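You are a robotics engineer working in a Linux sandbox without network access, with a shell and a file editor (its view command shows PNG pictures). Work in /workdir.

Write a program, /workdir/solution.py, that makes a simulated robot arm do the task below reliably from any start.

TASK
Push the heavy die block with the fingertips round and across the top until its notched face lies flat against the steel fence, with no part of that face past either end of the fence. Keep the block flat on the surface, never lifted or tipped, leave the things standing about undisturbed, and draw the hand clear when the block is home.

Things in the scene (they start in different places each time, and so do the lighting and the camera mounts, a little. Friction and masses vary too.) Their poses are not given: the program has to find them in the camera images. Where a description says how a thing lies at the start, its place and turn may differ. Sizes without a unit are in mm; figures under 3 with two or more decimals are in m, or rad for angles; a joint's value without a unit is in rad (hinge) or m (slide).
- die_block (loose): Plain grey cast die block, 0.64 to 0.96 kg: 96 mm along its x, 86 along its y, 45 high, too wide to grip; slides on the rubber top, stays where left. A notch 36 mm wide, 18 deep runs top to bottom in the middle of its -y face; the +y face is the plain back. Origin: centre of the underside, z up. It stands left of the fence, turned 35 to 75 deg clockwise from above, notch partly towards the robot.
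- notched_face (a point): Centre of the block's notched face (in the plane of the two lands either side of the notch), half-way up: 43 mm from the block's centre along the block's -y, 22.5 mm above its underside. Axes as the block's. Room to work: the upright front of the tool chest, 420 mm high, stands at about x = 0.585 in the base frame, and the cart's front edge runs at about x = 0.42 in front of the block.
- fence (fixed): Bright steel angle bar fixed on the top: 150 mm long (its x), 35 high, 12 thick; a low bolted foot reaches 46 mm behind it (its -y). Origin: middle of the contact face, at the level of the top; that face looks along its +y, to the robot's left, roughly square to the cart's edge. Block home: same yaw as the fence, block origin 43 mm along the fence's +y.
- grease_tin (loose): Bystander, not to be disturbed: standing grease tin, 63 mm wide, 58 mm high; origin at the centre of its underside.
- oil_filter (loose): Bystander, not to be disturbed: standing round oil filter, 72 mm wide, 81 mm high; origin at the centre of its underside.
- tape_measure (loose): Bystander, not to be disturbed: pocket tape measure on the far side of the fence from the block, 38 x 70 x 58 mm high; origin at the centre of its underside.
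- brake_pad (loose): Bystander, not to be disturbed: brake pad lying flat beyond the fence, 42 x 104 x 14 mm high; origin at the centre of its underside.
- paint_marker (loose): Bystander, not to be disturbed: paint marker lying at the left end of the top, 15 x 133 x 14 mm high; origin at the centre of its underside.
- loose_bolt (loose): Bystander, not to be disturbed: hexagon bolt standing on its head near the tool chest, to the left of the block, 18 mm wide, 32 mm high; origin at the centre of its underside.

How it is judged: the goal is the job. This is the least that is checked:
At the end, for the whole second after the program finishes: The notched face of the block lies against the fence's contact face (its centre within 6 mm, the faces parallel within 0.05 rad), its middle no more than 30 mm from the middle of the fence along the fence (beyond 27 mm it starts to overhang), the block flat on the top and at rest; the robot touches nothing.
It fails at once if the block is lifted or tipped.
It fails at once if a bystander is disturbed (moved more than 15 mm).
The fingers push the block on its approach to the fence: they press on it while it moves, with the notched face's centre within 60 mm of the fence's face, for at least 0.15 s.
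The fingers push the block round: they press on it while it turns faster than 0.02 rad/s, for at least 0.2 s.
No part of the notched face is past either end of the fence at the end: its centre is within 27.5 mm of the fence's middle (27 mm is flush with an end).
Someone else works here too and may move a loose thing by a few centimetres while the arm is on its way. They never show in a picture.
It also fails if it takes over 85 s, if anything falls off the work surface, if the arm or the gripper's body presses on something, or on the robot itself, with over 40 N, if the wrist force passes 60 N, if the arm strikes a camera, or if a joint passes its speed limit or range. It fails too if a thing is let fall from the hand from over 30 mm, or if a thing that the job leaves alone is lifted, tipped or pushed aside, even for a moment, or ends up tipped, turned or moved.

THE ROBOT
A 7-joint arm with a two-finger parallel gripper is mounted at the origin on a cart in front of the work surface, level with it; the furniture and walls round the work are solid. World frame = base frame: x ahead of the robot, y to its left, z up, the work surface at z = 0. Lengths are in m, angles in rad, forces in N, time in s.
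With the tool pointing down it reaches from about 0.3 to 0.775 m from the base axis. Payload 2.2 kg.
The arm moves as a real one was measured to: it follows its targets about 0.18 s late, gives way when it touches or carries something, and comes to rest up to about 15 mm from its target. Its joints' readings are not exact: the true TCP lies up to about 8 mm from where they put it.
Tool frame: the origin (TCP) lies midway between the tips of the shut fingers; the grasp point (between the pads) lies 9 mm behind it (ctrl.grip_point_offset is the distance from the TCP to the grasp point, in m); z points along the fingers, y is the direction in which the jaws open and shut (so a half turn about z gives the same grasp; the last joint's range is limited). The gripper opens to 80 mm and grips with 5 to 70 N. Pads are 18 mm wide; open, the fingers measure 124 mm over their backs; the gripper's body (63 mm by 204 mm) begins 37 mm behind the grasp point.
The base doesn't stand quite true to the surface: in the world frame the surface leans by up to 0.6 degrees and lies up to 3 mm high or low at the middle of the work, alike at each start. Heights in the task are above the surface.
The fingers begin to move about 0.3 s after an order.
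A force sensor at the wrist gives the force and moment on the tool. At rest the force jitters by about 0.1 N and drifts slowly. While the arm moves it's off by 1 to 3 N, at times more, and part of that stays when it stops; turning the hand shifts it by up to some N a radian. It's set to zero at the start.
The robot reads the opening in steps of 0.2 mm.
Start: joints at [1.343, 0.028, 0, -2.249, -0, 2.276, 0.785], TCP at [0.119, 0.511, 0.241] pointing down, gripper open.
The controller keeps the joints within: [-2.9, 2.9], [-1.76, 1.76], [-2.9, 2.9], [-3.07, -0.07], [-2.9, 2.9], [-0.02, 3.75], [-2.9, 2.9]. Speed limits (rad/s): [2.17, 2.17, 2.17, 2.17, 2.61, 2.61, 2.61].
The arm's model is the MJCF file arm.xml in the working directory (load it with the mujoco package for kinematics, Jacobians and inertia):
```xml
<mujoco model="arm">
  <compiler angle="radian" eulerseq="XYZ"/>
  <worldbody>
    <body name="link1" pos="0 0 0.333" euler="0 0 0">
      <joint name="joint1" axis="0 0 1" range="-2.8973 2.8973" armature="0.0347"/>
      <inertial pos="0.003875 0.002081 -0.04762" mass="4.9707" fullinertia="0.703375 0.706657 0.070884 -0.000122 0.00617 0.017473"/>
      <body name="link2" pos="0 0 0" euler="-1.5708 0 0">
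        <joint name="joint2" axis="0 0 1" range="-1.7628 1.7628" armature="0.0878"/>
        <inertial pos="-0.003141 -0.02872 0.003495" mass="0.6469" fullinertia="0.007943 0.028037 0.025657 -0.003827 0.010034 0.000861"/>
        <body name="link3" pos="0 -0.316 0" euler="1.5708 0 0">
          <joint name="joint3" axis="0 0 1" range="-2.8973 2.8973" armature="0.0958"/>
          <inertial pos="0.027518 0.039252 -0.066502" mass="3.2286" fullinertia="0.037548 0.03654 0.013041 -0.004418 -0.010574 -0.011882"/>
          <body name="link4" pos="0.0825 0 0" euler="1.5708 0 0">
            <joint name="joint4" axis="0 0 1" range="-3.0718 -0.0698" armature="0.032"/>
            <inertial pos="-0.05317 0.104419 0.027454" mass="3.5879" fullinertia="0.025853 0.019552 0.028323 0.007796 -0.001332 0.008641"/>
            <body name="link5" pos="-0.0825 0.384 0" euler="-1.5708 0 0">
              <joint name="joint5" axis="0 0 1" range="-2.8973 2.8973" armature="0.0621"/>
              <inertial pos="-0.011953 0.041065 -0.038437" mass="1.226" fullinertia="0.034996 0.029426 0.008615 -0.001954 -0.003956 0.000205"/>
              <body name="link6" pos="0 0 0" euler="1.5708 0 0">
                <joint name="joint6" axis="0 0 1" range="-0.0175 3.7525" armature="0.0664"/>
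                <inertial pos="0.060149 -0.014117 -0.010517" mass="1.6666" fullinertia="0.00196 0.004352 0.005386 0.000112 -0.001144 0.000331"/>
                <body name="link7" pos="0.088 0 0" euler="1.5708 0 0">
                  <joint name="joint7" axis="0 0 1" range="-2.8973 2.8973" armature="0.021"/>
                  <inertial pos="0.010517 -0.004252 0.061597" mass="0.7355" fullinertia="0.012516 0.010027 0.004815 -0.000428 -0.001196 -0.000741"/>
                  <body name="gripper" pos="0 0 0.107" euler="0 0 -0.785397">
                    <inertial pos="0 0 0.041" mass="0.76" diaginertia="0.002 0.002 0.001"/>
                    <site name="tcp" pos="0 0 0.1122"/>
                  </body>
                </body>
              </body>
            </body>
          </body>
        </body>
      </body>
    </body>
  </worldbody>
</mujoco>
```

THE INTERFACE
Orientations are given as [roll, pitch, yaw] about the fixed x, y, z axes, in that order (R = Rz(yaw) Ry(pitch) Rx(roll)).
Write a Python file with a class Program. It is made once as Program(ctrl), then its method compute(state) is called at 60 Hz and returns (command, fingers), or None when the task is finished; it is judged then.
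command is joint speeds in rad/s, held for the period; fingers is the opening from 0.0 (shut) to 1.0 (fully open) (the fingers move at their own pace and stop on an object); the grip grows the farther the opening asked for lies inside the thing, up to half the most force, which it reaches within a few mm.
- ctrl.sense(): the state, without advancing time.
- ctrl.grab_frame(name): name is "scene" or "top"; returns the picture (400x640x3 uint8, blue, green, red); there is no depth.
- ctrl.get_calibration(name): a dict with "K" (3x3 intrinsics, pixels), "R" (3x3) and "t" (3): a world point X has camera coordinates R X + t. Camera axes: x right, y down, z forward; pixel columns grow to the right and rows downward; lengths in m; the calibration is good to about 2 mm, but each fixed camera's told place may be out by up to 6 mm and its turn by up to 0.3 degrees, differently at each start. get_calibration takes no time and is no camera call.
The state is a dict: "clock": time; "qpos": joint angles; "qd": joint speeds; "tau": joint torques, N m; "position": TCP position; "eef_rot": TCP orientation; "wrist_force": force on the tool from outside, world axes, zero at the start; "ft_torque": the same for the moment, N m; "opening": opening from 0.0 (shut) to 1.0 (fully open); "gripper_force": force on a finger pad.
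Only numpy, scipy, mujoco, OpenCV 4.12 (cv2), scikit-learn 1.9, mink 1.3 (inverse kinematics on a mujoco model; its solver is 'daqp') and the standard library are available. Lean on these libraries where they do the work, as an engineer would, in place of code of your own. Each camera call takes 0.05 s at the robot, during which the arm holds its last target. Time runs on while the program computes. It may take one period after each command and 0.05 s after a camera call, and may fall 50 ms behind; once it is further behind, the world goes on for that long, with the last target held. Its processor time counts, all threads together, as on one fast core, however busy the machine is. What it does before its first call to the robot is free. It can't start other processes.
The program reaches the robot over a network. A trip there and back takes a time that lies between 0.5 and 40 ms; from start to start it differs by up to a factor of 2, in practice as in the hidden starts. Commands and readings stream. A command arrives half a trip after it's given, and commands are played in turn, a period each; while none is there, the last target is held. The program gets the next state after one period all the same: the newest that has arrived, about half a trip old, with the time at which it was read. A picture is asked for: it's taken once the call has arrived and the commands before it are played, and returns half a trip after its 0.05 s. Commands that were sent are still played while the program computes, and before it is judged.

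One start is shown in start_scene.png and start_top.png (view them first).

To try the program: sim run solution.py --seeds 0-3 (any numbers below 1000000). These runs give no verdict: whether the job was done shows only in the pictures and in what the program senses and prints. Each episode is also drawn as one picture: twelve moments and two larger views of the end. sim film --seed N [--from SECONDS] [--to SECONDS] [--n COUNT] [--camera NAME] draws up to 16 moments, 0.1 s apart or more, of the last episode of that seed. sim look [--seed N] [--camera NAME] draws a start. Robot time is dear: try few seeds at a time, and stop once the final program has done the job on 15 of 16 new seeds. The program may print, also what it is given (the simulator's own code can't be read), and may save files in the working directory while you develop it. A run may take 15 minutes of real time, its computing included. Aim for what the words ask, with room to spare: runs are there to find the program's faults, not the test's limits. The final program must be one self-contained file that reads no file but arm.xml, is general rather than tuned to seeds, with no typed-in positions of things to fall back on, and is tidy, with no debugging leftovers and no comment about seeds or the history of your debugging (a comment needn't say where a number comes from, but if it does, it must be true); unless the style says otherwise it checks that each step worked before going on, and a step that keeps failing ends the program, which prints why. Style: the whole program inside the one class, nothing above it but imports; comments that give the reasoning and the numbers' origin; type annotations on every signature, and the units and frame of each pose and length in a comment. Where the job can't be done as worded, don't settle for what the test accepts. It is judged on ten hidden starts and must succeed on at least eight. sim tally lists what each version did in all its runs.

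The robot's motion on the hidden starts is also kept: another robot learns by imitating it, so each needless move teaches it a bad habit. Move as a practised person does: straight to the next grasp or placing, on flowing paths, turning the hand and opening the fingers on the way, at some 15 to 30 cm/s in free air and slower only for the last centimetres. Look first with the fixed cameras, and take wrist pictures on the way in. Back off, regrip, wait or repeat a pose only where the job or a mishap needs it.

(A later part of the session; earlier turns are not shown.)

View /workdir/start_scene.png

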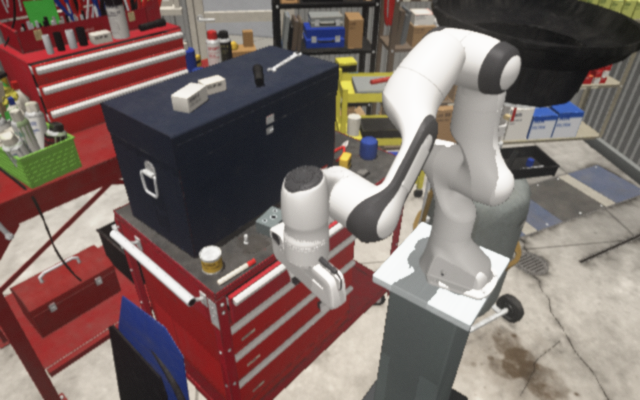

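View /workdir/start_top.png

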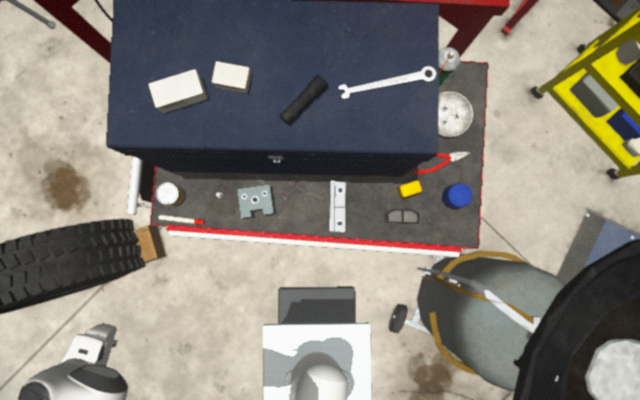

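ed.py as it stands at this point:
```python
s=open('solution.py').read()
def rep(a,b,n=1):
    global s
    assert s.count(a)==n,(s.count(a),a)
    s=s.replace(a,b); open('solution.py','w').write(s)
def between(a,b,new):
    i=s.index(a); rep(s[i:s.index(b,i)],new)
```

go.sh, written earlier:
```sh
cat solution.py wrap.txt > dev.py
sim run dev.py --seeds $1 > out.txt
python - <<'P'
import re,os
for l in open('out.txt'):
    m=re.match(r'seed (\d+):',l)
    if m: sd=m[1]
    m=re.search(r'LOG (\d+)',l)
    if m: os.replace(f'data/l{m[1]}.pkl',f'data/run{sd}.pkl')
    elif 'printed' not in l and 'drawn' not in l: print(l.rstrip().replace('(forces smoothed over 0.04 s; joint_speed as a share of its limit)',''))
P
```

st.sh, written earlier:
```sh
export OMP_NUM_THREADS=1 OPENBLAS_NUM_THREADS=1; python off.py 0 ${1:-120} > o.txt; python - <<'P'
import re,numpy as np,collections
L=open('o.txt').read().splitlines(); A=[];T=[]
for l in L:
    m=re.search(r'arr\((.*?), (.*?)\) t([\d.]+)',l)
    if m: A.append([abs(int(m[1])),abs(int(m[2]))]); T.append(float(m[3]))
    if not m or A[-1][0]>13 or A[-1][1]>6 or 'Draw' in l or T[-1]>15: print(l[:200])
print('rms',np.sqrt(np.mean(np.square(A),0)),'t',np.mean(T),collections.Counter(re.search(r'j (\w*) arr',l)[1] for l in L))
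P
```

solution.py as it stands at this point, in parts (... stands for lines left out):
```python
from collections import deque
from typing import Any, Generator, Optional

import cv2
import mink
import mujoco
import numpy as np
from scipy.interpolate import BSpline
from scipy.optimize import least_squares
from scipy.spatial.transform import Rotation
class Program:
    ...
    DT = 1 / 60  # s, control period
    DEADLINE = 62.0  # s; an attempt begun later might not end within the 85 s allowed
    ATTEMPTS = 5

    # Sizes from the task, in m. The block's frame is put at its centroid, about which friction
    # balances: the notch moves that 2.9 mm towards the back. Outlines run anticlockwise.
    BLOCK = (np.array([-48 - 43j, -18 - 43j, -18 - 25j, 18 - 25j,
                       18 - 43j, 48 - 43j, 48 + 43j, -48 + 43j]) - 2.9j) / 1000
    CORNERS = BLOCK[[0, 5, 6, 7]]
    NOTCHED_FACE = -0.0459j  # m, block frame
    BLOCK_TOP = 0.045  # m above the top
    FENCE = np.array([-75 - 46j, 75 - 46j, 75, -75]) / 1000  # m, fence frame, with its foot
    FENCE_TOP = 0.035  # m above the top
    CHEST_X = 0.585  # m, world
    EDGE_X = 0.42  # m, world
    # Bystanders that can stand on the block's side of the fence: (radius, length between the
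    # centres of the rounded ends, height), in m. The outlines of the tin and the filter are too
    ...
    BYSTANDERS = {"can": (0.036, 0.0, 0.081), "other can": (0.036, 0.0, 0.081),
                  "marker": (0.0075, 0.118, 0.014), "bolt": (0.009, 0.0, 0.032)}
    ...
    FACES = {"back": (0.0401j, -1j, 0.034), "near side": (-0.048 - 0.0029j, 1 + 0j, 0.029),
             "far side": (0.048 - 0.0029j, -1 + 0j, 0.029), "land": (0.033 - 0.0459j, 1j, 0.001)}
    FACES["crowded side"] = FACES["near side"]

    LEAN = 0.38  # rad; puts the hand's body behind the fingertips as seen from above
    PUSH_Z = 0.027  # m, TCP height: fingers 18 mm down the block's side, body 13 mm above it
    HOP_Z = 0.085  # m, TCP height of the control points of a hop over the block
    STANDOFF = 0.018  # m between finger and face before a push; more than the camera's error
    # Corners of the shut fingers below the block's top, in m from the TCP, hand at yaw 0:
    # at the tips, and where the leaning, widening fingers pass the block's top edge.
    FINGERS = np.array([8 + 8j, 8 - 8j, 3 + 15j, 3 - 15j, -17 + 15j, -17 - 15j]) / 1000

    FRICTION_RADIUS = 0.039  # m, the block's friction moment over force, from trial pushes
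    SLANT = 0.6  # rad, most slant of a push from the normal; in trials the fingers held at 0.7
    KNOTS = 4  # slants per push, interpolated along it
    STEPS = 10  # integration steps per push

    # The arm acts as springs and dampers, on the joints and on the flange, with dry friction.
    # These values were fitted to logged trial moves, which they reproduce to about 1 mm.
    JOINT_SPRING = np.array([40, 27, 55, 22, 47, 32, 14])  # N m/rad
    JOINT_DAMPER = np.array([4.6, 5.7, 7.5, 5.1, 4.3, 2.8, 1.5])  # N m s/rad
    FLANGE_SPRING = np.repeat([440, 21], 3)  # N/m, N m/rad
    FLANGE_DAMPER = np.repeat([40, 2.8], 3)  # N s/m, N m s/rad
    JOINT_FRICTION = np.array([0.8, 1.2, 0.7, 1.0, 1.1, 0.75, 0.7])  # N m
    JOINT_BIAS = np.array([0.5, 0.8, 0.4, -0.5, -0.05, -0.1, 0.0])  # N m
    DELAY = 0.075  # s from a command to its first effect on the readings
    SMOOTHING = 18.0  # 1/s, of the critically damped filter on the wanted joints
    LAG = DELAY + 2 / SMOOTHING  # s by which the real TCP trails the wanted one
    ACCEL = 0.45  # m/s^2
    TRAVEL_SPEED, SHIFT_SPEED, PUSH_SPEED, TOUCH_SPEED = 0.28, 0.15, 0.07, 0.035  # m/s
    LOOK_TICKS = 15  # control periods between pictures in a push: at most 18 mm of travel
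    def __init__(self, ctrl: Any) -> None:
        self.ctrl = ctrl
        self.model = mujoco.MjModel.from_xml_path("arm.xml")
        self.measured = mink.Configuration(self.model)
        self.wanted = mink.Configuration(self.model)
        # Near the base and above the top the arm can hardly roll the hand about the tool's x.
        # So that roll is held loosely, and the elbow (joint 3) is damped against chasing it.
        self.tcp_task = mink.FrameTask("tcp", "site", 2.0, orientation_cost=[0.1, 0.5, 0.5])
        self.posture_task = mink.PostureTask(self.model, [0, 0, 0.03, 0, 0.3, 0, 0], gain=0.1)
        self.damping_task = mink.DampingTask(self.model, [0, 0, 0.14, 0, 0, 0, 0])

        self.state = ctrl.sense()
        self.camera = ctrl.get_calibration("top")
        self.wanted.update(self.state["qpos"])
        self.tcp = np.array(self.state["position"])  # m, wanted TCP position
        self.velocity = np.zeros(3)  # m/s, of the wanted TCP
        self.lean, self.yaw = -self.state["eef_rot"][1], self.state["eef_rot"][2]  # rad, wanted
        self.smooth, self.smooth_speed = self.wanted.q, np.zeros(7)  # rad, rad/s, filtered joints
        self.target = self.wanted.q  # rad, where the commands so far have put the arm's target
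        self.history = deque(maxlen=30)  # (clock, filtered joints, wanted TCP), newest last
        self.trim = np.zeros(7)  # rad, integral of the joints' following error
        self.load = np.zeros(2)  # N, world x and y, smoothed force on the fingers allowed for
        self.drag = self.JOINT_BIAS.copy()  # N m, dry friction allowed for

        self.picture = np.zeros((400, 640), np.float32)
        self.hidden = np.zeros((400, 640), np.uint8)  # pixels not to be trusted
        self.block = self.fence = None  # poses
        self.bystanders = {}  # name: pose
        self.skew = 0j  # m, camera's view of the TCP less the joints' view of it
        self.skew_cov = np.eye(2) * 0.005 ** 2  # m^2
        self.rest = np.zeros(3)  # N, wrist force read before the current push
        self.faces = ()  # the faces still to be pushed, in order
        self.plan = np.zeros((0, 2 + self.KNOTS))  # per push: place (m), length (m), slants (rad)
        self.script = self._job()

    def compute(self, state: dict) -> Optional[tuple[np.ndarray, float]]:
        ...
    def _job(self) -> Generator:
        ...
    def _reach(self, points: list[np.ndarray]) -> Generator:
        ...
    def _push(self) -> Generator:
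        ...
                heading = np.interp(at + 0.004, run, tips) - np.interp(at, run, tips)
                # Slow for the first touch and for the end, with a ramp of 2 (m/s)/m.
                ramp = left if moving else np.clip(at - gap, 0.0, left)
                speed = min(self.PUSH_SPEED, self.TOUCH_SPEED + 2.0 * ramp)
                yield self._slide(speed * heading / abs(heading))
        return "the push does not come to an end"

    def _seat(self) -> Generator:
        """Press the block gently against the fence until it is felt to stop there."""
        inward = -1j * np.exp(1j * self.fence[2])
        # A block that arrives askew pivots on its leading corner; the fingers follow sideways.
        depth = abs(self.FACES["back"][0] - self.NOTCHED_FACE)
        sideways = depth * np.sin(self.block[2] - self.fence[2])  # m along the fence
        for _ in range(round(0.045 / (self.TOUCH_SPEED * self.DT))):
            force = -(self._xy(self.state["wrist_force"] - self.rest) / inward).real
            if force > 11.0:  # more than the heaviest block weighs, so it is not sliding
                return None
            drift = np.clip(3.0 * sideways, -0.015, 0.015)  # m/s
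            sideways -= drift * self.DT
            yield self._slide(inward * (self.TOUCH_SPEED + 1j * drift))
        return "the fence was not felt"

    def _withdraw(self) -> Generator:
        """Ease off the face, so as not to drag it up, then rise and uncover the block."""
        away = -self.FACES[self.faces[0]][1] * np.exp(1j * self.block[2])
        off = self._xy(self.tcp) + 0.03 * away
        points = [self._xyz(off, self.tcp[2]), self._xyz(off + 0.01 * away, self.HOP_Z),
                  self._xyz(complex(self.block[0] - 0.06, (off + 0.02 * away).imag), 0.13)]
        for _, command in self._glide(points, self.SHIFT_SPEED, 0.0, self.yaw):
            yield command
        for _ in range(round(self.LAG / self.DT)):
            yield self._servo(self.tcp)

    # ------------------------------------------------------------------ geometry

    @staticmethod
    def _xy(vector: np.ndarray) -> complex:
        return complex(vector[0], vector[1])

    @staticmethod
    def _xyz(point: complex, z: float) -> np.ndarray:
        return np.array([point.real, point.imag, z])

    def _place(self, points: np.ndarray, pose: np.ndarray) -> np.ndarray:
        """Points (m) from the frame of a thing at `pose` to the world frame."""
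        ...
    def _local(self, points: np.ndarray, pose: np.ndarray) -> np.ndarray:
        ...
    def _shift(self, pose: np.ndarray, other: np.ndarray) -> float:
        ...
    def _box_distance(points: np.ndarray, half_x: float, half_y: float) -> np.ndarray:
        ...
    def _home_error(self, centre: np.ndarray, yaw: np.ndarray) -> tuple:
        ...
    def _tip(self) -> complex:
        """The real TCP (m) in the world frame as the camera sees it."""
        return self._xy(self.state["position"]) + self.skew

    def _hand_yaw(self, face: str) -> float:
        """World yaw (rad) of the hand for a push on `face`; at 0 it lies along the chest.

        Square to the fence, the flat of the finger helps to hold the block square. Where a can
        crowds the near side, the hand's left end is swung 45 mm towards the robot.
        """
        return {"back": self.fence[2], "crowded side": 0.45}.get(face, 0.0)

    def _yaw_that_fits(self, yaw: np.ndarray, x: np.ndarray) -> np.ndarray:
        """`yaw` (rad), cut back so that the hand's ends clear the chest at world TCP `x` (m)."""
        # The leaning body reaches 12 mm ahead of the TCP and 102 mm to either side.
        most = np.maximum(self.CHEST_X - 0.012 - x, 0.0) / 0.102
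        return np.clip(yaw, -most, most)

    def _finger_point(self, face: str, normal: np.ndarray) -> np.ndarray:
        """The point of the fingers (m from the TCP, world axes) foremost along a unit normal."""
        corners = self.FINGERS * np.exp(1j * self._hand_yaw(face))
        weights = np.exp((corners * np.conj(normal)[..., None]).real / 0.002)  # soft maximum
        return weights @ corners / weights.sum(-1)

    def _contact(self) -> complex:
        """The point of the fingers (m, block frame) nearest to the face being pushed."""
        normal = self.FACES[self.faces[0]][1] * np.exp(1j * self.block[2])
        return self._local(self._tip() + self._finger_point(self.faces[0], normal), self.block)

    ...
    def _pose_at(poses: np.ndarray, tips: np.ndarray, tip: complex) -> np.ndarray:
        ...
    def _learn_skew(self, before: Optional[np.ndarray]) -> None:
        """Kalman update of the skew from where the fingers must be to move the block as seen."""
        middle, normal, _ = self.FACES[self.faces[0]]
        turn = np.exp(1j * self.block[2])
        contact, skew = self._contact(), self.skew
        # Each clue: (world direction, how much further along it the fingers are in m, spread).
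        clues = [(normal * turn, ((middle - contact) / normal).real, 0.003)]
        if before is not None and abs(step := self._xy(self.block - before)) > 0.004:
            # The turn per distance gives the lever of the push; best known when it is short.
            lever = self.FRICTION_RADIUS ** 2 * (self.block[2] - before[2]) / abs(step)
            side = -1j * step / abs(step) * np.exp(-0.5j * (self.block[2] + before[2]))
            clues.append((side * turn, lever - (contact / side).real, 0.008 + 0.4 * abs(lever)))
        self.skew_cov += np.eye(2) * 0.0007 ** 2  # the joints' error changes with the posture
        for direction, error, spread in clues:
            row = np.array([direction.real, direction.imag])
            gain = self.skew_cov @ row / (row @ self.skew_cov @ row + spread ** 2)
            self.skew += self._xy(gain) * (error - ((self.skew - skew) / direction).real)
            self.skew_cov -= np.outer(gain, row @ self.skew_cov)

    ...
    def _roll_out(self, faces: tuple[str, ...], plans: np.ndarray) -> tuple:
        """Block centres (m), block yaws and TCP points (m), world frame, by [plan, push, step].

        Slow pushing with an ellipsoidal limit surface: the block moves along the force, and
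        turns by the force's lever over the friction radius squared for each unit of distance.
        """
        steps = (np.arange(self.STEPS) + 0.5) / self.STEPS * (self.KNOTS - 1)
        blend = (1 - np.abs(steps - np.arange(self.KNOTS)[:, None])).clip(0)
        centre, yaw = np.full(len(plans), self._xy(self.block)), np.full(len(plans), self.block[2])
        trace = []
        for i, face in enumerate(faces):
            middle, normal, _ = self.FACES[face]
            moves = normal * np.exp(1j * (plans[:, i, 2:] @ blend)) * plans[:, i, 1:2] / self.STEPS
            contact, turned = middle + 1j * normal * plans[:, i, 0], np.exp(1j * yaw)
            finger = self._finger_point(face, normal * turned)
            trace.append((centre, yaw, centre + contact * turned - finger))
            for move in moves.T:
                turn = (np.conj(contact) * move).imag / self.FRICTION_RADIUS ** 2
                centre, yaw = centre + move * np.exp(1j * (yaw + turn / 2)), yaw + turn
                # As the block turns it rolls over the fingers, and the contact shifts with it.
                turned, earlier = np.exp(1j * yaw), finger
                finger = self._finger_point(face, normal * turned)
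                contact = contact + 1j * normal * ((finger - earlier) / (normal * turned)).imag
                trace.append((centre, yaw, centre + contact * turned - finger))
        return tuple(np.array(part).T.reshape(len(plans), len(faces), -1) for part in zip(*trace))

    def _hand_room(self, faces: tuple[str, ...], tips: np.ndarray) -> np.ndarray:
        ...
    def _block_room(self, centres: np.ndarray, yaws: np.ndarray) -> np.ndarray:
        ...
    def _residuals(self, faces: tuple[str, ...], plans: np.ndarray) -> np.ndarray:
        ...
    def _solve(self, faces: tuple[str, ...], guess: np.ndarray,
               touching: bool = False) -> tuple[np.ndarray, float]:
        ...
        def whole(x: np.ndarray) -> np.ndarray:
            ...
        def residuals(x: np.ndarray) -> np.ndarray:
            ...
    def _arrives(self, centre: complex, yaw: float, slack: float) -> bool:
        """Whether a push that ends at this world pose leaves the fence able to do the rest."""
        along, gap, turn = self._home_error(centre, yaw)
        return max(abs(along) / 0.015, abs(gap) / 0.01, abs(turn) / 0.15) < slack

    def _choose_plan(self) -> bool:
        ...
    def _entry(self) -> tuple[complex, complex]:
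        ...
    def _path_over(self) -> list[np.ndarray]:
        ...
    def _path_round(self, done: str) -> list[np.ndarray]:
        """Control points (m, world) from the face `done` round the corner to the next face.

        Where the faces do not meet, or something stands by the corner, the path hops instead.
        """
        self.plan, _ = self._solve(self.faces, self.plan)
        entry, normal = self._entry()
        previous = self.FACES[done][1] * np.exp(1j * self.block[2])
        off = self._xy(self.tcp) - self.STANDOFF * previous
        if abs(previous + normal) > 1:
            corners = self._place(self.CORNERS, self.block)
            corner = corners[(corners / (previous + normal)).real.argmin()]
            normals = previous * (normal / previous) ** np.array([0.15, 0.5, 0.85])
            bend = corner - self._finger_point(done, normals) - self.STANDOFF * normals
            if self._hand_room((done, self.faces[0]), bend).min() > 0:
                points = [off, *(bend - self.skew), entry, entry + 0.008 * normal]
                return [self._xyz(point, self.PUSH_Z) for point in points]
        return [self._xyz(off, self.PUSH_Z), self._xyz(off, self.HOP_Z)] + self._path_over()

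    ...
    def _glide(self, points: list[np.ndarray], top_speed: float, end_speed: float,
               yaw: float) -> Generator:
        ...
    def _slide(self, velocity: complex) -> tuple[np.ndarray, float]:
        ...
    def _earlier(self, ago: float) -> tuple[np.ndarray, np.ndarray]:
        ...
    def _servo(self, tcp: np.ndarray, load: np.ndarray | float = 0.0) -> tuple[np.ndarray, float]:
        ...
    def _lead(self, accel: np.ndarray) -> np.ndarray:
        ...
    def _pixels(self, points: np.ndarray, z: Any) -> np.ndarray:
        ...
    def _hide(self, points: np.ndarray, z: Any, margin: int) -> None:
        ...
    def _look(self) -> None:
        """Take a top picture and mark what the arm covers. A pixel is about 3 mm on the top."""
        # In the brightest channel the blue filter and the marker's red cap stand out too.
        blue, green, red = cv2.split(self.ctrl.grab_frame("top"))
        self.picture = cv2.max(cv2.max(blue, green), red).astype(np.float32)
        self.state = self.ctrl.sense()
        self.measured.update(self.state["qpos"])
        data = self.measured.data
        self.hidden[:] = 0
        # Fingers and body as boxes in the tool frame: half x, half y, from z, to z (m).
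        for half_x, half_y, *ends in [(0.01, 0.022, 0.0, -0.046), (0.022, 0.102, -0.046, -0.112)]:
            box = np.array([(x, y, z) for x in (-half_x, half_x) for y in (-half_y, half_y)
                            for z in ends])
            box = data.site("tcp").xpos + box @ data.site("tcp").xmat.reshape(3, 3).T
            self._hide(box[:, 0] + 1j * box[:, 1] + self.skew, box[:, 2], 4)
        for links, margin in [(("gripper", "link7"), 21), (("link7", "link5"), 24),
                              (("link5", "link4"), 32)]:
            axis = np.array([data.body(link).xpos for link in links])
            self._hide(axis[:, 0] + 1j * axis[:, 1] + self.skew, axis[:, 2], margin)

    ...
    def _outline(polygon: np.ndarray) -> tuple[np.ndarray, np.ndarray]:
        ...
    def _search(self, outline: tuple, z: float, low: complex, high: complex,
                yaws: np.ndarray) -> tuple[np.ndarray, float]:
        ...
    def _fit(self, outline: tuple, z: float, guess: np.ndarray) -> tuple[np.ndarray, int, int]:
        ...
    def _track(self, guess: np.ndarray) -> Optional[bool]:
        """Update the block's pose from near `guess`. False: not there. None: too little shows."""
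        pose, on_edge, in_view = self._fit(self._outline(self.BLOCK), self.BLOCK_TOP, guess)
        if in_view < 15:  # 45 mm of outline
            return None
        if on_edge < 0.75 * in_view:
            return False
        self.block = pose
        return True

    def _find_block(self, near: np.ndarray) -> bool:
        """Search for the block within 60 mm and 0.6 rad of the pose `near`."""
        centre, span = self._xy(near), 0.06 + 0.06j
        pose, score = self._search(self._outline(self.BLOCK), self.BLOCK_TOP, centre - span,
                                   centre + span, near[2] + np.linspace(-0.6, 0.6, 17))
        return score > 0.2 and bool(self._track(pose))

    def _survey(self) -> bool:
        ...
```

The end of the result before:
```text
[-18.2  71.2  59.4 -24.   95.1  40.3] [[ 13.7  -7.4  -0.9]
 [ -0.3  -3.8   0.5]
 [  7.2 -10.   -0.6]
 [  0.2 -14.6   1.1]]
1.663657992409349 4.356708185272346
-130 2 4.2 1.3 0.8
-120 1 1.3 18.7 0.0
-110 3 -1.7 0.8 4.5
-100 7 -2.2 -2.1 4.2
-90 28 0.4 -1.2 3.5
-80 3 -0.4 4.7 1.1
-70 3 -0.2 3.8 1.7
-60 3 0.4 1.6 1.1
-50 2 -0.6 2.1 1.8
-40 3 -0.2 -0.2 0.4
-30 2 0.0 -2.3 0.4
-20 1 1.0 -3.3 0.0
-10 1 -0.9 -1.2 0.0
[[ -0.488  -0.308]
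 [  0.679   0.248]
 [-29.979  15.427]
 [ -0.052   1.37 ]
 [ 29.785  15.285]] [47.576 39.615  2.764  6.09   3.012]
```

```bash
cd /workdir; sed -i '/^f=least_squares/,$d' fp2.py; cat >> fp2.py <<'E'
N=len(e)
def ell(x):
    cx,ax,ay,c=x[:4]; sk=x[4:].reshape(-1,3)[e]; m=n/h; u=ax*m.real+1j*(ay+sk[:,2])*m.imag; u/=abs(u)
    r=tc+sk[:,0]+1j*sk[:,1]+(cx+ax*u.real+1j*(ay+sk[:,2])*u.imag)*h
    return np.r_[((r-mid)/n).real,((np.conj(r)*v).imag-c*c*w)/abs(v)/2,x[6::3]/1.5,x[4::3]/5,x[5::3]/5]
f=least_squares(ell,np.r_[-5,12,15,39,np.zeros(3*len(fs))],loss='soft_l1'); print('ell',f.cost,f.x[:4],f.x[4:].reshape(-1,3),f.fun[:N].std(),f.fun[N:2*N].std()*2)
for i in range(N): print(e[i],np.angle(n[i]/h[i],1).round(),f.fun[i].round(1),(2*f.fun[N+i]).round(1),end=' | ')
for ax in (0,2,4,6,9):
    g=least_squares(lambda x:res(np.r_[x[0],ax,x[1:3],2,x[3:]]),np.r_[-5,10,4,39,np.zeros(3*len(fs))],loss='soft_l1'); print('\n',ax,g.cost,g.x,end='')
E
python fp2.py
```

```text
ell 113.5874235718388 [-15.5  22.4  12.2  37.6] [[ 10.4  -1.6   2.7]
 [ -1.8  -2.1  -0.1]
 [  4.   -7.3  -1.3]
 [ -2.  -13.2  -0.2]] 1.691744835757414 4.559958514881228
0 -86.0 -0.4 -10.5 | 0 -84.0 0.4 -6.9 | 0 -79.0 0.3 4.8 | 0 -71.0 0.2 2.7 | 0 -64.0 0.8 3.5 | 0 -56.0 0.3 -0.8 | 0 -116.0 0.9 19.0 | 0 -120.0 3.7 4.0 | 0 -120.0 3.1 3.7 | 0 -103.0 -3.7 -2.2 | 0 -98.0 -3.8 -2.7 | 0 -91.0 -3.1 -8.2 | 1 -64.0 -0.2 1.1 | 1 -53.0 0.0 0.1 | 1 -43.0 -0.6 -0.5 | 1 -105.0 -0.9 3.3 | 1 -97.0 -1.8 2.8 | 1 -92.0 -1.1 -1.5 | 1 -90.0 0.2 -5.0 | 1 -88.0 1.6 -5.0 | 1 -89.0 3.0 -0.6 | 1 -89.0 5.1 2.8 | 2 -88.0 -1.4 -2.9 | 2 -78.0 -1.8 6.9 | 2 -61.0 -2.9 6.1 | 2 -50.0 -2.5 4.2 | 2 -39.0 -2.0 1.2 | 2 -28.0 -0.3 -0.8 | 2 -17.0 0.9 -2.1 | 2 -9.0 -0.3 -2.9 | 2 -84.0 -2.2 -6.9 | 2 -82.0 0.5 5.5 | 2 -83.0 1.0 -1.9 | 2 -84.0 0.9 -3.5 | 2 -83.0 0.8 -2.9 | 2 -82.0 0.5 2.8 | 2 -83.0 0.2 0.1 | 2 -83.0 0.1 -1.0 | 2 -82.0 0.1 -1.3 | 2 -82.0 -0.1 -1.2 | 2 -82.0 0.5 -1.4 | 2 -83.0 1.7 -1.5 | 2 -84.0 1.2 -5.9 | 3 -41.0 -2.9 0.5 | 3 -36.0 -1.9 -3.4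 | 3 -30.0 -1.5 -3.7 | 3 -23.0 -1.6 -3.9 | 3 -105.0 -0.2 9.1 | 3 -96.0 0.1 2.2 | 3 -93.0 -0.5 -0.4 | 3 -91.0 -0.9 0.8 | 3 -88.0 -0.2 -1.7 | 3 -84.0 0.5 -2.3 | 3 -83.0 0.6 1.6 | 3 -83.0 0.8 -3.4 | 3 -83.0 1.2 -4.6 | 3 -83.0 1.0 -3.7 | 3 -83.0 0.9 -2.4 | 3 -83.0 1.2 -3.9 | 
 0 136.9096589767559 [-13.1  -0.   22.9  37.5   7.3   4.7  -1.2  -5.1  11.    3.4   5.7   2.4  -2.3  -4.2  -1.4   1. ]
 2 131.63161841694983 [-13.5   0.   21.5  37.7   7.9   3.4  -1.2  -4.6   9.2   2.8   5.8   1.   -2.3  -3.9  -2.7   1.1]
 4 122.3639863688779 [-14.5   0.   18.8  38.1   9.2   0.9  -1.4  -3.3   5.9   1.8   5.9  -1.   -1.6  -2.9  -5.2   1.2]
 6 116.31789537040123 [-15.8  -0.   16.2  38.4  10.8  -1.7  -1.9  -1.7   3.    0.9   6.1  -2.6  -0.5  -1.7  -7.7   1.1]
 9 120.08398599967757 [-16.9   9.1  12.1  39.   11.4  -0.3  -6.3  -1.2   8.    0.3   6.4   3.4   0.3  -0.8  -2.5   1. ]
```

```bash
cd /workdir; sed -i '/^N=len(e)/,$d' fp2.py; cat >> fp2.py <<'E'
# contact on the face from the line of force; offset from the TCP in the hand frame
s=(39**2*w-(np.conj(mid)*v).imag)/(np.conj(1j*n)*v).imag; o=(mid+1j*n*s-tc)/h
for k in range(len(fs)):
    print(fs[k],' '.join(f'{np.angle(n[i]/h[i],1)+90:.0f}:({o[i].real:.0f},{o[i].imag:.0f})' for i in np.where(e==k)[0]))
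E
python fp2.py
```

```text
data/fit0.pkl 4:(-15,-22) 6:(-11,-21) 11:(4,-19) 19:(5,-18) 26:(10,-15) 34:(7,-17) -26:(1,-22) -30:(-16,-11) -30:(-16,-11) -13:(-15,-19) -8:(-14,-19) -1:(-15,-19)
data/fit1.pkl 26:(-3,-12) 37:(-1,-10) 47:(1,-10) -15:(-26,-14) -7:(-21,-16) -2:(-21,-15) 0:(-23,-14) 2:(-22,-12) 1:(-17,-11) 1:(-14,-9)
data/fit2.pkl 2:(-14,-20) 12:(2,-18) 29:(9,-16) 40:(10,-14) 51:(9,-15) 62:(8,-14) 73:(8,-14) 81:(10,-12) 6:(-13,-20) 8:(1,-16) 7:(-7,-16) 6:(-9,-17) 7:(-8,-17) 8:(-2,-16) 7:(-4,-17) 7:(-6,-17) 8:(-6,-17) 8:(-6,-17) 8:(-6,-17) 7:(-7,-15) 6:(-11,-17)
data/fit3.pkl 49:(5,-20) 54:(2,-22) 60:(3,-21) 67:(3,-22) -15:(-20,-26) -6:(-20,-25) -3:(-21,-25) -1:(-18,-26) 2:(-19,-25) 6:(-16,-25) 7:(-11,-24) 7:(-16,-24) 7:(-18,-24) 7:(-17,-24) 7:(-15,-24) 7:(-17,-24)
```

```bash
cd /workdir; python - <<'E'
from ed import *
between("    # Corners of the shut fingers","\n    FRICTION_RADIUS",'''    # Corners of the shut fingers below the block's top, in m from the TCP, hand at yaw 0: at the
    # tips, and where the leaning, widening fingers pass the top edge (matched to trial pushes).
    FINGERS = np.array([8 + 8j, 8 - 8j, 3 + 14j, 3 - 14j, -18 + 16.6j, -18 - 16.6j]) / 1000
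    TAPER = np.angle(FINGERS[3] - FINGERS[5])  # rad, of the flat that pushes, from the hand's x
''')
rep('{"back": self.fence[2], ','{"back": self.fence[2] - self.TAPER, ')
rep("Square to the fence, the flat of the finger helps to hold the block square. Where a can","Parallel to the fence, the flat of the finger helps to hold the block square. Where a can")
between("    def _finger_point(","        weights = np.exp",'''    def _finger_point(self, face: str, normal: np.ndarray, near: np.ndarray) -> np.ndarray:
        """The point of the fingers (m from the TCP, world axes) foremost along a unit normal,
        when they push on `face` near the world point `near` (m)."""
        yaw = self._yaw_that_fits(self._hand_yaw(face), near.real)
        corners = self.FINGERS * np.exp(1j * yaw)[..., None]
''')
rep("weights @ corners / weights.sum(-1)","(weights * corners).sum(-1) / weights.sum(-1)")
rep("        return self._local(self._tip() + self._finger_point(self.faces[0], normal), self.block)","        tip = self._tip()\n        return self._local(tip + self._finger_point(self.faces[0], normal, tip), self.block)")
rep("self._finger_point(face, normal * turned)","self._finger_point(face, normal * turned, centre + contact * turned)",2)
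rep("self._finger_point(done, normals)","self._finger_point(done, normals, corner)")
rep("0.008 + 0.4 * abs(lever)","0.006 + 0.4 * abs(lever)")
rep("0.0007 ** 2","0.001 ** 2")
# vision
rep("    BLOCK_TOP =","    # The three holes in its top, (centre, radius) in m, block frame, measured in pictures.\n    HOLES = [(0.0014j, 0.005), (-0.03 + 0.0154j, 0.003), (0.03 + 0.0154j, 0.003)]\n    BLOCK_TOP =")
rep("self._outline(self.BLOCK)","self.block_edges",3)
rep("        self.state = ctrl.sense()\n        self.camera",'''        # The holes' rims keep the fit true when the hand hides most of the outline.
        points, normals = self._outline(self.BLOCK)
        rim = np.exp(2j * np.pi * np.arange(8) / 8)
        self.block_edges = (np.hstack([points] + [at + radius * rim for at, radius in self.HOLES]),
                            np.hstack([normals] + [-rim] * len(self.HOLES)))

        self.state = ctrl.sense()
        self.camera''')
between("        # Fingers and body as boxes","            box = data.site",'''        if self.fence is not None:  # the block shows no edge against the bright steel
            self._hide(self._place(self.FENCE, self.fence), self.FENCE_TOP, 2)
        # Fingers and body as boxes in the tool frame (m), with the x limits the pictures show.
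        for limits in [((-0.01, 0.01), (-0.022, 0.022), (-0.046, 0.0)),
                       ((-0.036, 0.022), (-0.102, 0.102), (-0.112, -0.046))]:
            box = np.array(list(product(*limits)))
''')
rep("box[:, 2], 4)","box[:, 2], 3)")
rep("from typing","from itertools import product\nfrom typing")
rep("self.block[0] - 0.06,","self.block[0] - 0.07,")
between("    def _seat(","    def _withdraw(",'''    def _seat(self) -> Generator:
        """Press the block gently against the fence until it is felt to stop there.

        If it has arrived well off centre, keep pressing and slide it along the fence.
        """
        inward = -1j * np.exp(1j * self.fence[2])
        # A block that arrives askew pivots on its leading corner; the fingers follow sideways.
        along, _, turn = self._home_error(self._xy(self.block), self.block[2])
        pivot = abs(self.FACES["back"][0] - self.NOTCHED_FACE) * np.sin(turn)  # m along the fence
        travel = 0.0  # m
        for tick in range(round(5.0 / self.DT)):
            force = -(self._xy(self.state["wrist_force"] - self.rest) / inward).real
            off_centre = abs(along) > 0.014  # half of what the fence allows
            # 10 N is more than the heaviest block weighs, so it cannot be sliding freely.
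            if force > 10.0 and not off_centre:
                return None
            if travel > 0.045:
                return "the fence was not felt"
            sideways = np.clip(3.0 * pivot, -0.015, 0.015)  # m/s
            pivot -= sideways * self.DT
            if off_centre and force > 8.0:
                sideways -= 0.02 * np.sign(along)
                if tick % self.LOOK_TICKS == 0:
                    self._look()
                    if not (self._track(self.block) or self._find_block(self.block)):
                        return "the block went out of sight at the fence"
                    along = self._home_error(self._xy(self.block), self.block[2])[0]
            speed = self.TOUCH_SPEED * np.clip((12.0 - force) / 4.0, -1, 1)  # settles at 12 N
            travel += speed * self.DT
            yield self._slide(inward * complex(speed, sideways))
        return "the block does not slide along the fence"

''')
rep("max(abs(along) / 0.015,","max(abs(along) / 0.04,")
E
bash st.sh | tail; bash go.sh 0-3; python an.py 0 1 2 3 | grep -E 'seed| b  b' | cut -c1-150 | awk 'NR%2==0||/seed|seat/'
```

```text
29 b[488.  14. -95.] f[ 483. -119.    0.] sk-2-4j nb arr(15, -4) t9.0 x0.416-0.551 z0.024 emax[2.5 4.6 3.2] 
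35 b[522.   5. -96.] f[ 491. -127.    9.] sk2-3j nb arr(-15, 1) t9.2 x0.414-0.573 z0.025 emax[2.7 3.9 4.1] 
61 b[510.  93. -40.] f[492. -76.   4.] sk-3+13j b arr(18, -17) t6.6 x0.438-0.580 z0.024 emax[4.4 2.7 3. ] 
75 b[482. 236. -40.] f[493. -68. -10.] sk-4-3j nb arr(49, 8) t11.5 x0.416-0.597 z0.026 emax[3.7 5.  4.2] 
rms [6.03600309 1.94507926] t 10.145000000000001 Counter({'nb': 107, 'cb': 9, 'b': 3, 'lb': 1})
seed 0: ran (14.52 s, 0.74 s of it while the program computed)
  peaks : {'wrist_N': 13.26, 'joint_speed': 0.35}
    Block is +1.9 mm along the fence, -1.3 mm off it and turned -0.008 rad.
    Done: the block is home.
seed 1: ran (15.3 s, 0.33 s of it while the program computed)
  peaks : {'wrist_N': 12.01, 'joint_speed': 0.45}
    Block is -1.9 mm along the fence, -1.8 mm off it and turned -0.003 rad.
    Done: the block is home.
seed 2: ran (16.66 s, 0.53 s of it while the program computed)
  peaks : {'wrist_N': 13.4, 'joint_speed': 0.36}; upsets: ['die_block was moved 19 mm at 2.3 s']
    The block was moved: planning again.
    Block is -1.3 mm along the fence, -2.1 mm off it and turned +0.002 rad.
    Done: the block is home.
seed 3: ran (15.47 s, 0.31 s of it while the program computed)
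  peaks : {'wrist_N': 12.21, 'joint_speed': 0.39}; upsets: ['die_block was moved 25 mm at 1.7 s']
    The block was moved: planning again.
    Block is +1.8 mm along the fence, -1.7 mm off it and turned -0.003 rad.
    Done: the block is home.
4 run
seed 0 fence [505.1 -39.1  -1.7]
 5.27 reach b  b[527.2 159.3 -46.2] d[-1.8  0.7  0.3] 59/59 sk[ 1.9 -5.5] tcp[504.4 237.6  28.7] e[-1.0  1.0  0.7] F[2.9 0.2 2.3] pl[[-18 160   3   0 
 7.33 push  b  b[526.8 155.2 -45.4] d[-0.7 -0.0  0.9] 21/21 sk[ 1.9 -5.5] tcp[571.3 226.5  25.1] e[ 3.2  1.4 -1.6] F[ 3.9 -4.2  1.6] pl[[-15 159 -17  
 7.92 push  b  b[525.9 154.4 -44.2] d[ 0.9  1.8 -0.8] 33/33 sk[ 1.9 -5.5] tcp[555.6 216.3  29.2] e[0.4 3.0 2.7] F[ 5.0 -2.4  1.6] pl[[-22 152  21  15 
 8.53 push  b  b[516.3 135.6 -35.2] d[ 0.0  1.0 -0.1] 51/51 sk[ 3.5 -4.1] tcp[539.8 196.5  28.5] e[-1.4  2.0  1.6] F[ 4.1 -1.2  1.7] pl[[-19 133   6  
 9.13 push  b  b[506.3 106.8 -22.3] d[ 0.0 -0.4 -0.6] 53/53 sk[ 3.8 -3.9] tcp[518.3 169.2  28.3] e[0.7 0.1 0.9] F[ 4.5 -2.7  2.3] pl[[-21 103  -2   2 
 9.74 push  b  b[498.3  84.5  -0.2] d[-1.8  1.5  3.0] 64/64 sk[ 3.5 -4.2] tcp[494.6 143.1  27.9] e[ 0.0  0.8 -0.1] F[ 3.9 -2.1  1.9] pl[[-8 79  3  7 1
10.34 push  b  b[498.1  52.4   5.5] d[-1.1 -0.2  2.6] 63/63 sk[ 3.1 -4.1] tcp[493.3 109.9  27.9] e[ 0.4  0.5 -0.1] F[ 2.5 -1.9  2.1] pl[[-1 47  8 10 1
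10.95 push  b  b[504.5  20.2   0.9] d[-0.8  0.5  0.1] 60/60 sk[ 3.2 -3.9] tcp[503.8  77.5  28.5] e[-1.3  1.6 -0.2] F[ 3.1 -2.4  0.7] pl[[-3 14  9 12 1
11.25 seat  b  b[507.8   4.8  -1.1] d[ 0.8 -3.3 -0.1] 47/47 sk[ 3.1 -4.8] tcp[508.6  65.9  28.3] e[-1.6  2.4  0.5] F[ 0.0 -1.3  4.7] pl[[-5  0  0  0  
13.17       b  b[508.7   5.4  -2.1] d[ 0.9  0.5 -1.0] 120/120 sk[ 3.1 -4.8] tcp[437.9  92.3 129.6] e[ 0.1 -5.6 -0.4] F[ 3.2 -4.7  1.6] pl[[-5  0  0  0
seed 1 fence [492.6 -72.9  10.3]
 4.81 reach b  b[521.6 204.9 -39.1] d[-1.5  0.5  1.0] 118/119 sk[-2.8  2.6] tcp[470.1 233.2  26.2] e[-1.0  1.5  0.6] F[-5.7  2.2  0.1] pl[[ -5 245 -10
 7.06 push  b  b[522.3 204.0 -36.2] d[-0.7 -0.3  1.1] 12/12 sk[-2.8  2.6] tcp[570.9 260.6  23.1] e[ 2.8 -0.1 -2.9] F[-3.9  0.1 -1.3] pl[[ -2 247 -30  
 7.66 push  b  b[515.1 195.0 -32.6] d[-1.5 -2.7 -0.3] 15/15 sk[-4.0  1.5] tcp[554.5 248.0  27.2] e[-1.8  0.7  2.3] F[-2.9  1.5 -0.4] pl[[ -4 232 -11  
 8.26 push  b  b[498.9 173.5 -21.9] d[-0.1 -0.5 -0.7] 22/24 sk[-3.9  1.6] tcp[531.1 227.9  26.8] e[-0.5 -0.6  1.3] F[-3.4  2.1 -0.2] pl[[ -4 206 -16  
 8.87 push  b  b[485.8 147.3  -6.4] d[ 0.7  3.3 -2.5] 35/35 sk[-3.9  0.3] tcp[507.2 204.7  26.4] e[0.3 0.8 0.6] F[-3.6  2.5  0.2] pl[[ -3 176  -5  -4 
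 9.47 push  b  b[481.2 117.3   5.1] d[-0.4  0.7  2.7] 43/43 sk[-4.8  1.0] tcp[495.0 172.1  26.2] e[0.4 0.3 0.0] F[-4.2  3.1 -0.1] pl[[  1 145  -5  -6 
10.07 push  b  b[482.4  83.9  12.2] d[0.4 0.3 2.5] 50/50 sk[-6.9  1.3] tcp[492.5 138.0  26.2] e[ 0.2  1.1 -0.5] F[-3.9  3.1 -0.0] pl[[  8 111  -9 -10 
10.68 push  b  b[483.3  49.4  12.0] d[-0.4 -0.5  0.9] 51/52 sk[-7.1  1.8] tcp[494.2 103.3  26.4] e[-0.4  1.3 -0.4] F[-4.8  2.8  0.1] pl[[ 8 77 -6 -8 -
11.28 push  b  b[485.4  15.7   8.7] d[ 0.4  0.4 -0.4] 46/48 sk[-6.6  2.9] tcp[498.4  67.7  26.8] e[ 0.1  0.5 -0.2] F[-4.4  3.2  0.1] pl[[  5  43  -6  
11.88 push  b  b[484.7 -16.3   6.0] d[-0.6  0.5 -3.0] 38/46 sk[-5.1  4.4] tcp[498.3  33.9  27.0] e[0.2 1.1 0.1] F[-4.2  3.0  0.3] pl[[  2  12 -13 -17 
12.18 seat  b  b[484.2 -28.4   7.6] d[ 0.5 -5.5 -0.5] 32/33 sk[-5.2  3.6] tcp[497.6  26.4  27.3] e[1.8 6.6 0.4] F[-1.9  7.0 -0.6] pl[[5 0 0 0 0 0]]
14.00       b  b[483.0 -29.8  10.1] d[-1.2 -1.4  2.5] 118/118 sk[-5.2  3.6] tcp[411.9  54.5 129.4] e[-2.3 -3.7 -0.6] F[-4.1  0.2 -1.2] pl[[5 0 0 0 0 0
seed 2 fence [ 506.5 -182.2   -9.5]
 7.02 reach b  b[536.6  86.2 -13.4] d[-3.7 -1.6  5.3] 113/113 sk[ 2.3 -4.3] tcp[476.3 108.6  27.5] e[-1.7  0.4 -0.1] F[-2.8  0.7  1.0] pl[[ -7 224   2
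 8.71 push  b  b[534.8  86.0 -11.6] d[ 0.1  0.2 -0.3] 50/50 sk[ 2.3 -4.3] tcp[556.0 149.3  23.4] e[ 3.3  1.2 -3.2] F[-1.2 -0.5 -0.7] pl[[ -3 224   8  
 9.31 push  b  b[533.1  76.3  -8.5] d[-0.6  2.0  3.3] 49/49 sk[ 2.5 -3.7] tcp[550.0 132.2  26.7] e[-1.2  2.4  1.8] F[-1.5  2.1  0.3] pl[[  0 214  10  
 9.92 push  b  b[535.8  43.6 -10.4] d[ 2.7 -0.4  0.5] 48/48 sk[ 1.4 -3.1] tcp[553.4  99.6  26.7] e[-0.3  0.7  1.7] F[-2.0  1.9  0.7] pl[[ -4 182  -3  
10.52 push  b  b[532.4  12.1  -4.7] d[-0.5  0.6  0.6] 53/54 sk[ 0.4 -2.5] tcp[546.3  67.0  26.9] e[0.7 1.6 0.9] F[-0.6  2.7  0.8] pl[[  3 150   3   2 
11.12 push  b  b[525.3 -22.9  -7.8] d[-1.8 -1.4  3.6] 50/50 sk[ 0.6 -2.8] tcp[544.2  32.2  26.6] e[-1.6  0.8  0.2] F[-2.2  2.9  1.8] pl[[  4 115   8  
11.72 push  b  b[530.0 -56.9 -15.0] d[ 4.7 -1.1 -3.4] 45/45 sk[-0.1 -2.5] tcp[552.0  -1.6  27.2] e[ 1.0  1.1 -0.3] F[-1.4  2.8  1.6] pl[[-7 82 -3 -2  
12.33 push  b  b[523.0 -87.7  -6.9] d[-1.7  1.0  2.6] 52/52 sk[-0.9 -2.2] tcp[539.6 -33.3  27.5] e[-0.4  2.4 -0.2] F[-0.2  2.2  0.9] pl[[ 3 50  0  0  
12.93 push  b  b[ 514.4 -122.9   -8.1] d[-0.4 -0.2  0.5] 51/51 sk[-0.4 -2.1] tcp[533.5 -69.0  27.6] e[-1.2  0.9 -0.1] F[-1.3  2.3  1.0] pl[[ 3 14  0  
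13.24 seat  b  b[ 512.4 -138.1   -7.8] d[-0.0 -2.3  1.6] 37/37 sk[-1.4 -2.6] tcp[532.4 -82.2  27.8] e[-1.3  2.0  0.1] F[-0.5  3.7  0.1] pl[[4 0 0 0 0 
15.31       b  b[ 512.4 -138.8   -9.4] d[ 0.0 -0.7 -1.6] 118/118 sk[-1.4 -2.6] tcp[440.8 -53.8 129.8] e[-1.6 -3.2 -0.2] F[-1.5 -0.5 -0.2] pl[[4 0 0 0 
seed 3 fence [ 498.7 -118.6    2.0]
 4.81 reach b  b[534.2 194.4 -24.2] d[-0.4  1.5  1.8] 111/111 sk[ 0.1 -6.6] tcp[480.5 234.2  28.2] e[-1.5  0.3 -0.2] F[-1.7  0.4 -0.3] pl[[ -5 272  -8
 7.02 push  b  b[536.0 193.7 -22.2] d[-0.0 -0.1  0.1] 30/30 sk[ 0.1 -6.6] tcp[571.2 265.2  25.7] e[ 2.4  2.8 -1.0] F[ 0.2 -1.2  0.3] pl[[ -2 274 -14  
 7.62 push  b  b[530.7 182.4 -17.7] d[1.0 5.3 0.7] 34/34 sk[-1.4 -8.8] tcp[558.1 244.6  29.1] e[-2.0  1.7  2.3] F[ 0.7  0.9 -0.3] pl[[ -5 258   5   0 
 8.22 push  b  b[523.0 145.4 -13.9] d[ 2.1 -3.3 -3.7] 38/38 sk[-1.5 -8.4] tcp[548.2 208.8  28.8] e[ 0.7 -1.6  1.6] F[0.5 0.9 0.1] pl[[ -4 220  -3  -5 
 8.83 push  b  b[515.2 116.0  -4.0] d[-0.3  0.7  0.6] 48/48 sk[-1.9 -8.4] tcp[533.2 179.0  28.7] e[-0.0  1.3  0.7] F[0.0 1.3 0.7] pl[[ -1 190  -8  -7 
 9.43 push  b  b[508.8  82.3   2.8] d[-1.5 -1.0 -0.3] 53/53 sk[-2.3 -8.6] tcp[522.8 146.3  28.6] e[0.5 1.1 0.1] F[0.0 1.2 0.5] pl[[  6 156  -4  -5  -6
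10.04 push  b  b[504.9  47.8   1.1] d[-0.5  0.4  3.4] 45/45 sk[-2.1 -8.9] tcp[522.1 111.5  28.7] e[-0.3  1.4 -0.4] F[-0.5  1.8  0.1] pl[[  7 122   0  
10.64 push  b  b[508.8  14.2  -1.1] d[ 3.4 -0.4  1.4] 46/46 sk[-4.3 -8.8] tcp[527.1  77.3  29.0] e[ 0.0  1.2 -0.2] F[-0.4  1.1 -0.1] pl[[ 2 87 -9 -9 -
11.25 push  b  b[506.4 -20.8   2.1] d[-0.9 -0.1 -0.9] 53/53 sk[-4.7 -8.8] tcp[521.5  42.7  29.1] e[0.0 0.9 0.1] F[0.1 1.6 0.4] pl[[ 4 52 -6 -7 -5 -3]]
11.85 push  b  b[501.2 -55.0   1.8] d[-0.5  0.3 -0.1] 50/50 sk[-3.7 -8.7] tcp[517.4   7.9  29.4] e[0.1 0.8 0.1] F[0.5 1.4 0.3] pl[[ 5 18 -6 -8 -8 -6]]
12.16 seat  b  b[499.2 -72.3   0.7] d[-0.4 -0.1 -1.1] 37/37 sk[-3.2 -8.6] tcp[515.6  -7.0  29.5] e[-0.2  1.0  0.1] F[0.4 1.0 0.5] pl[[ 4  2 -6 -7 -7 -
14.18       b  b[499.1 -74.4   1.8] d[-0.1 -2.1  1.1] 118/118 sk[-3.2 -8.6] tcp[427.4  20.4 129.7] e[-1.8 -3.5 -0.3] F[-0.1 -1.2 -0.2] pl[[ 4  2 -6 -7
```

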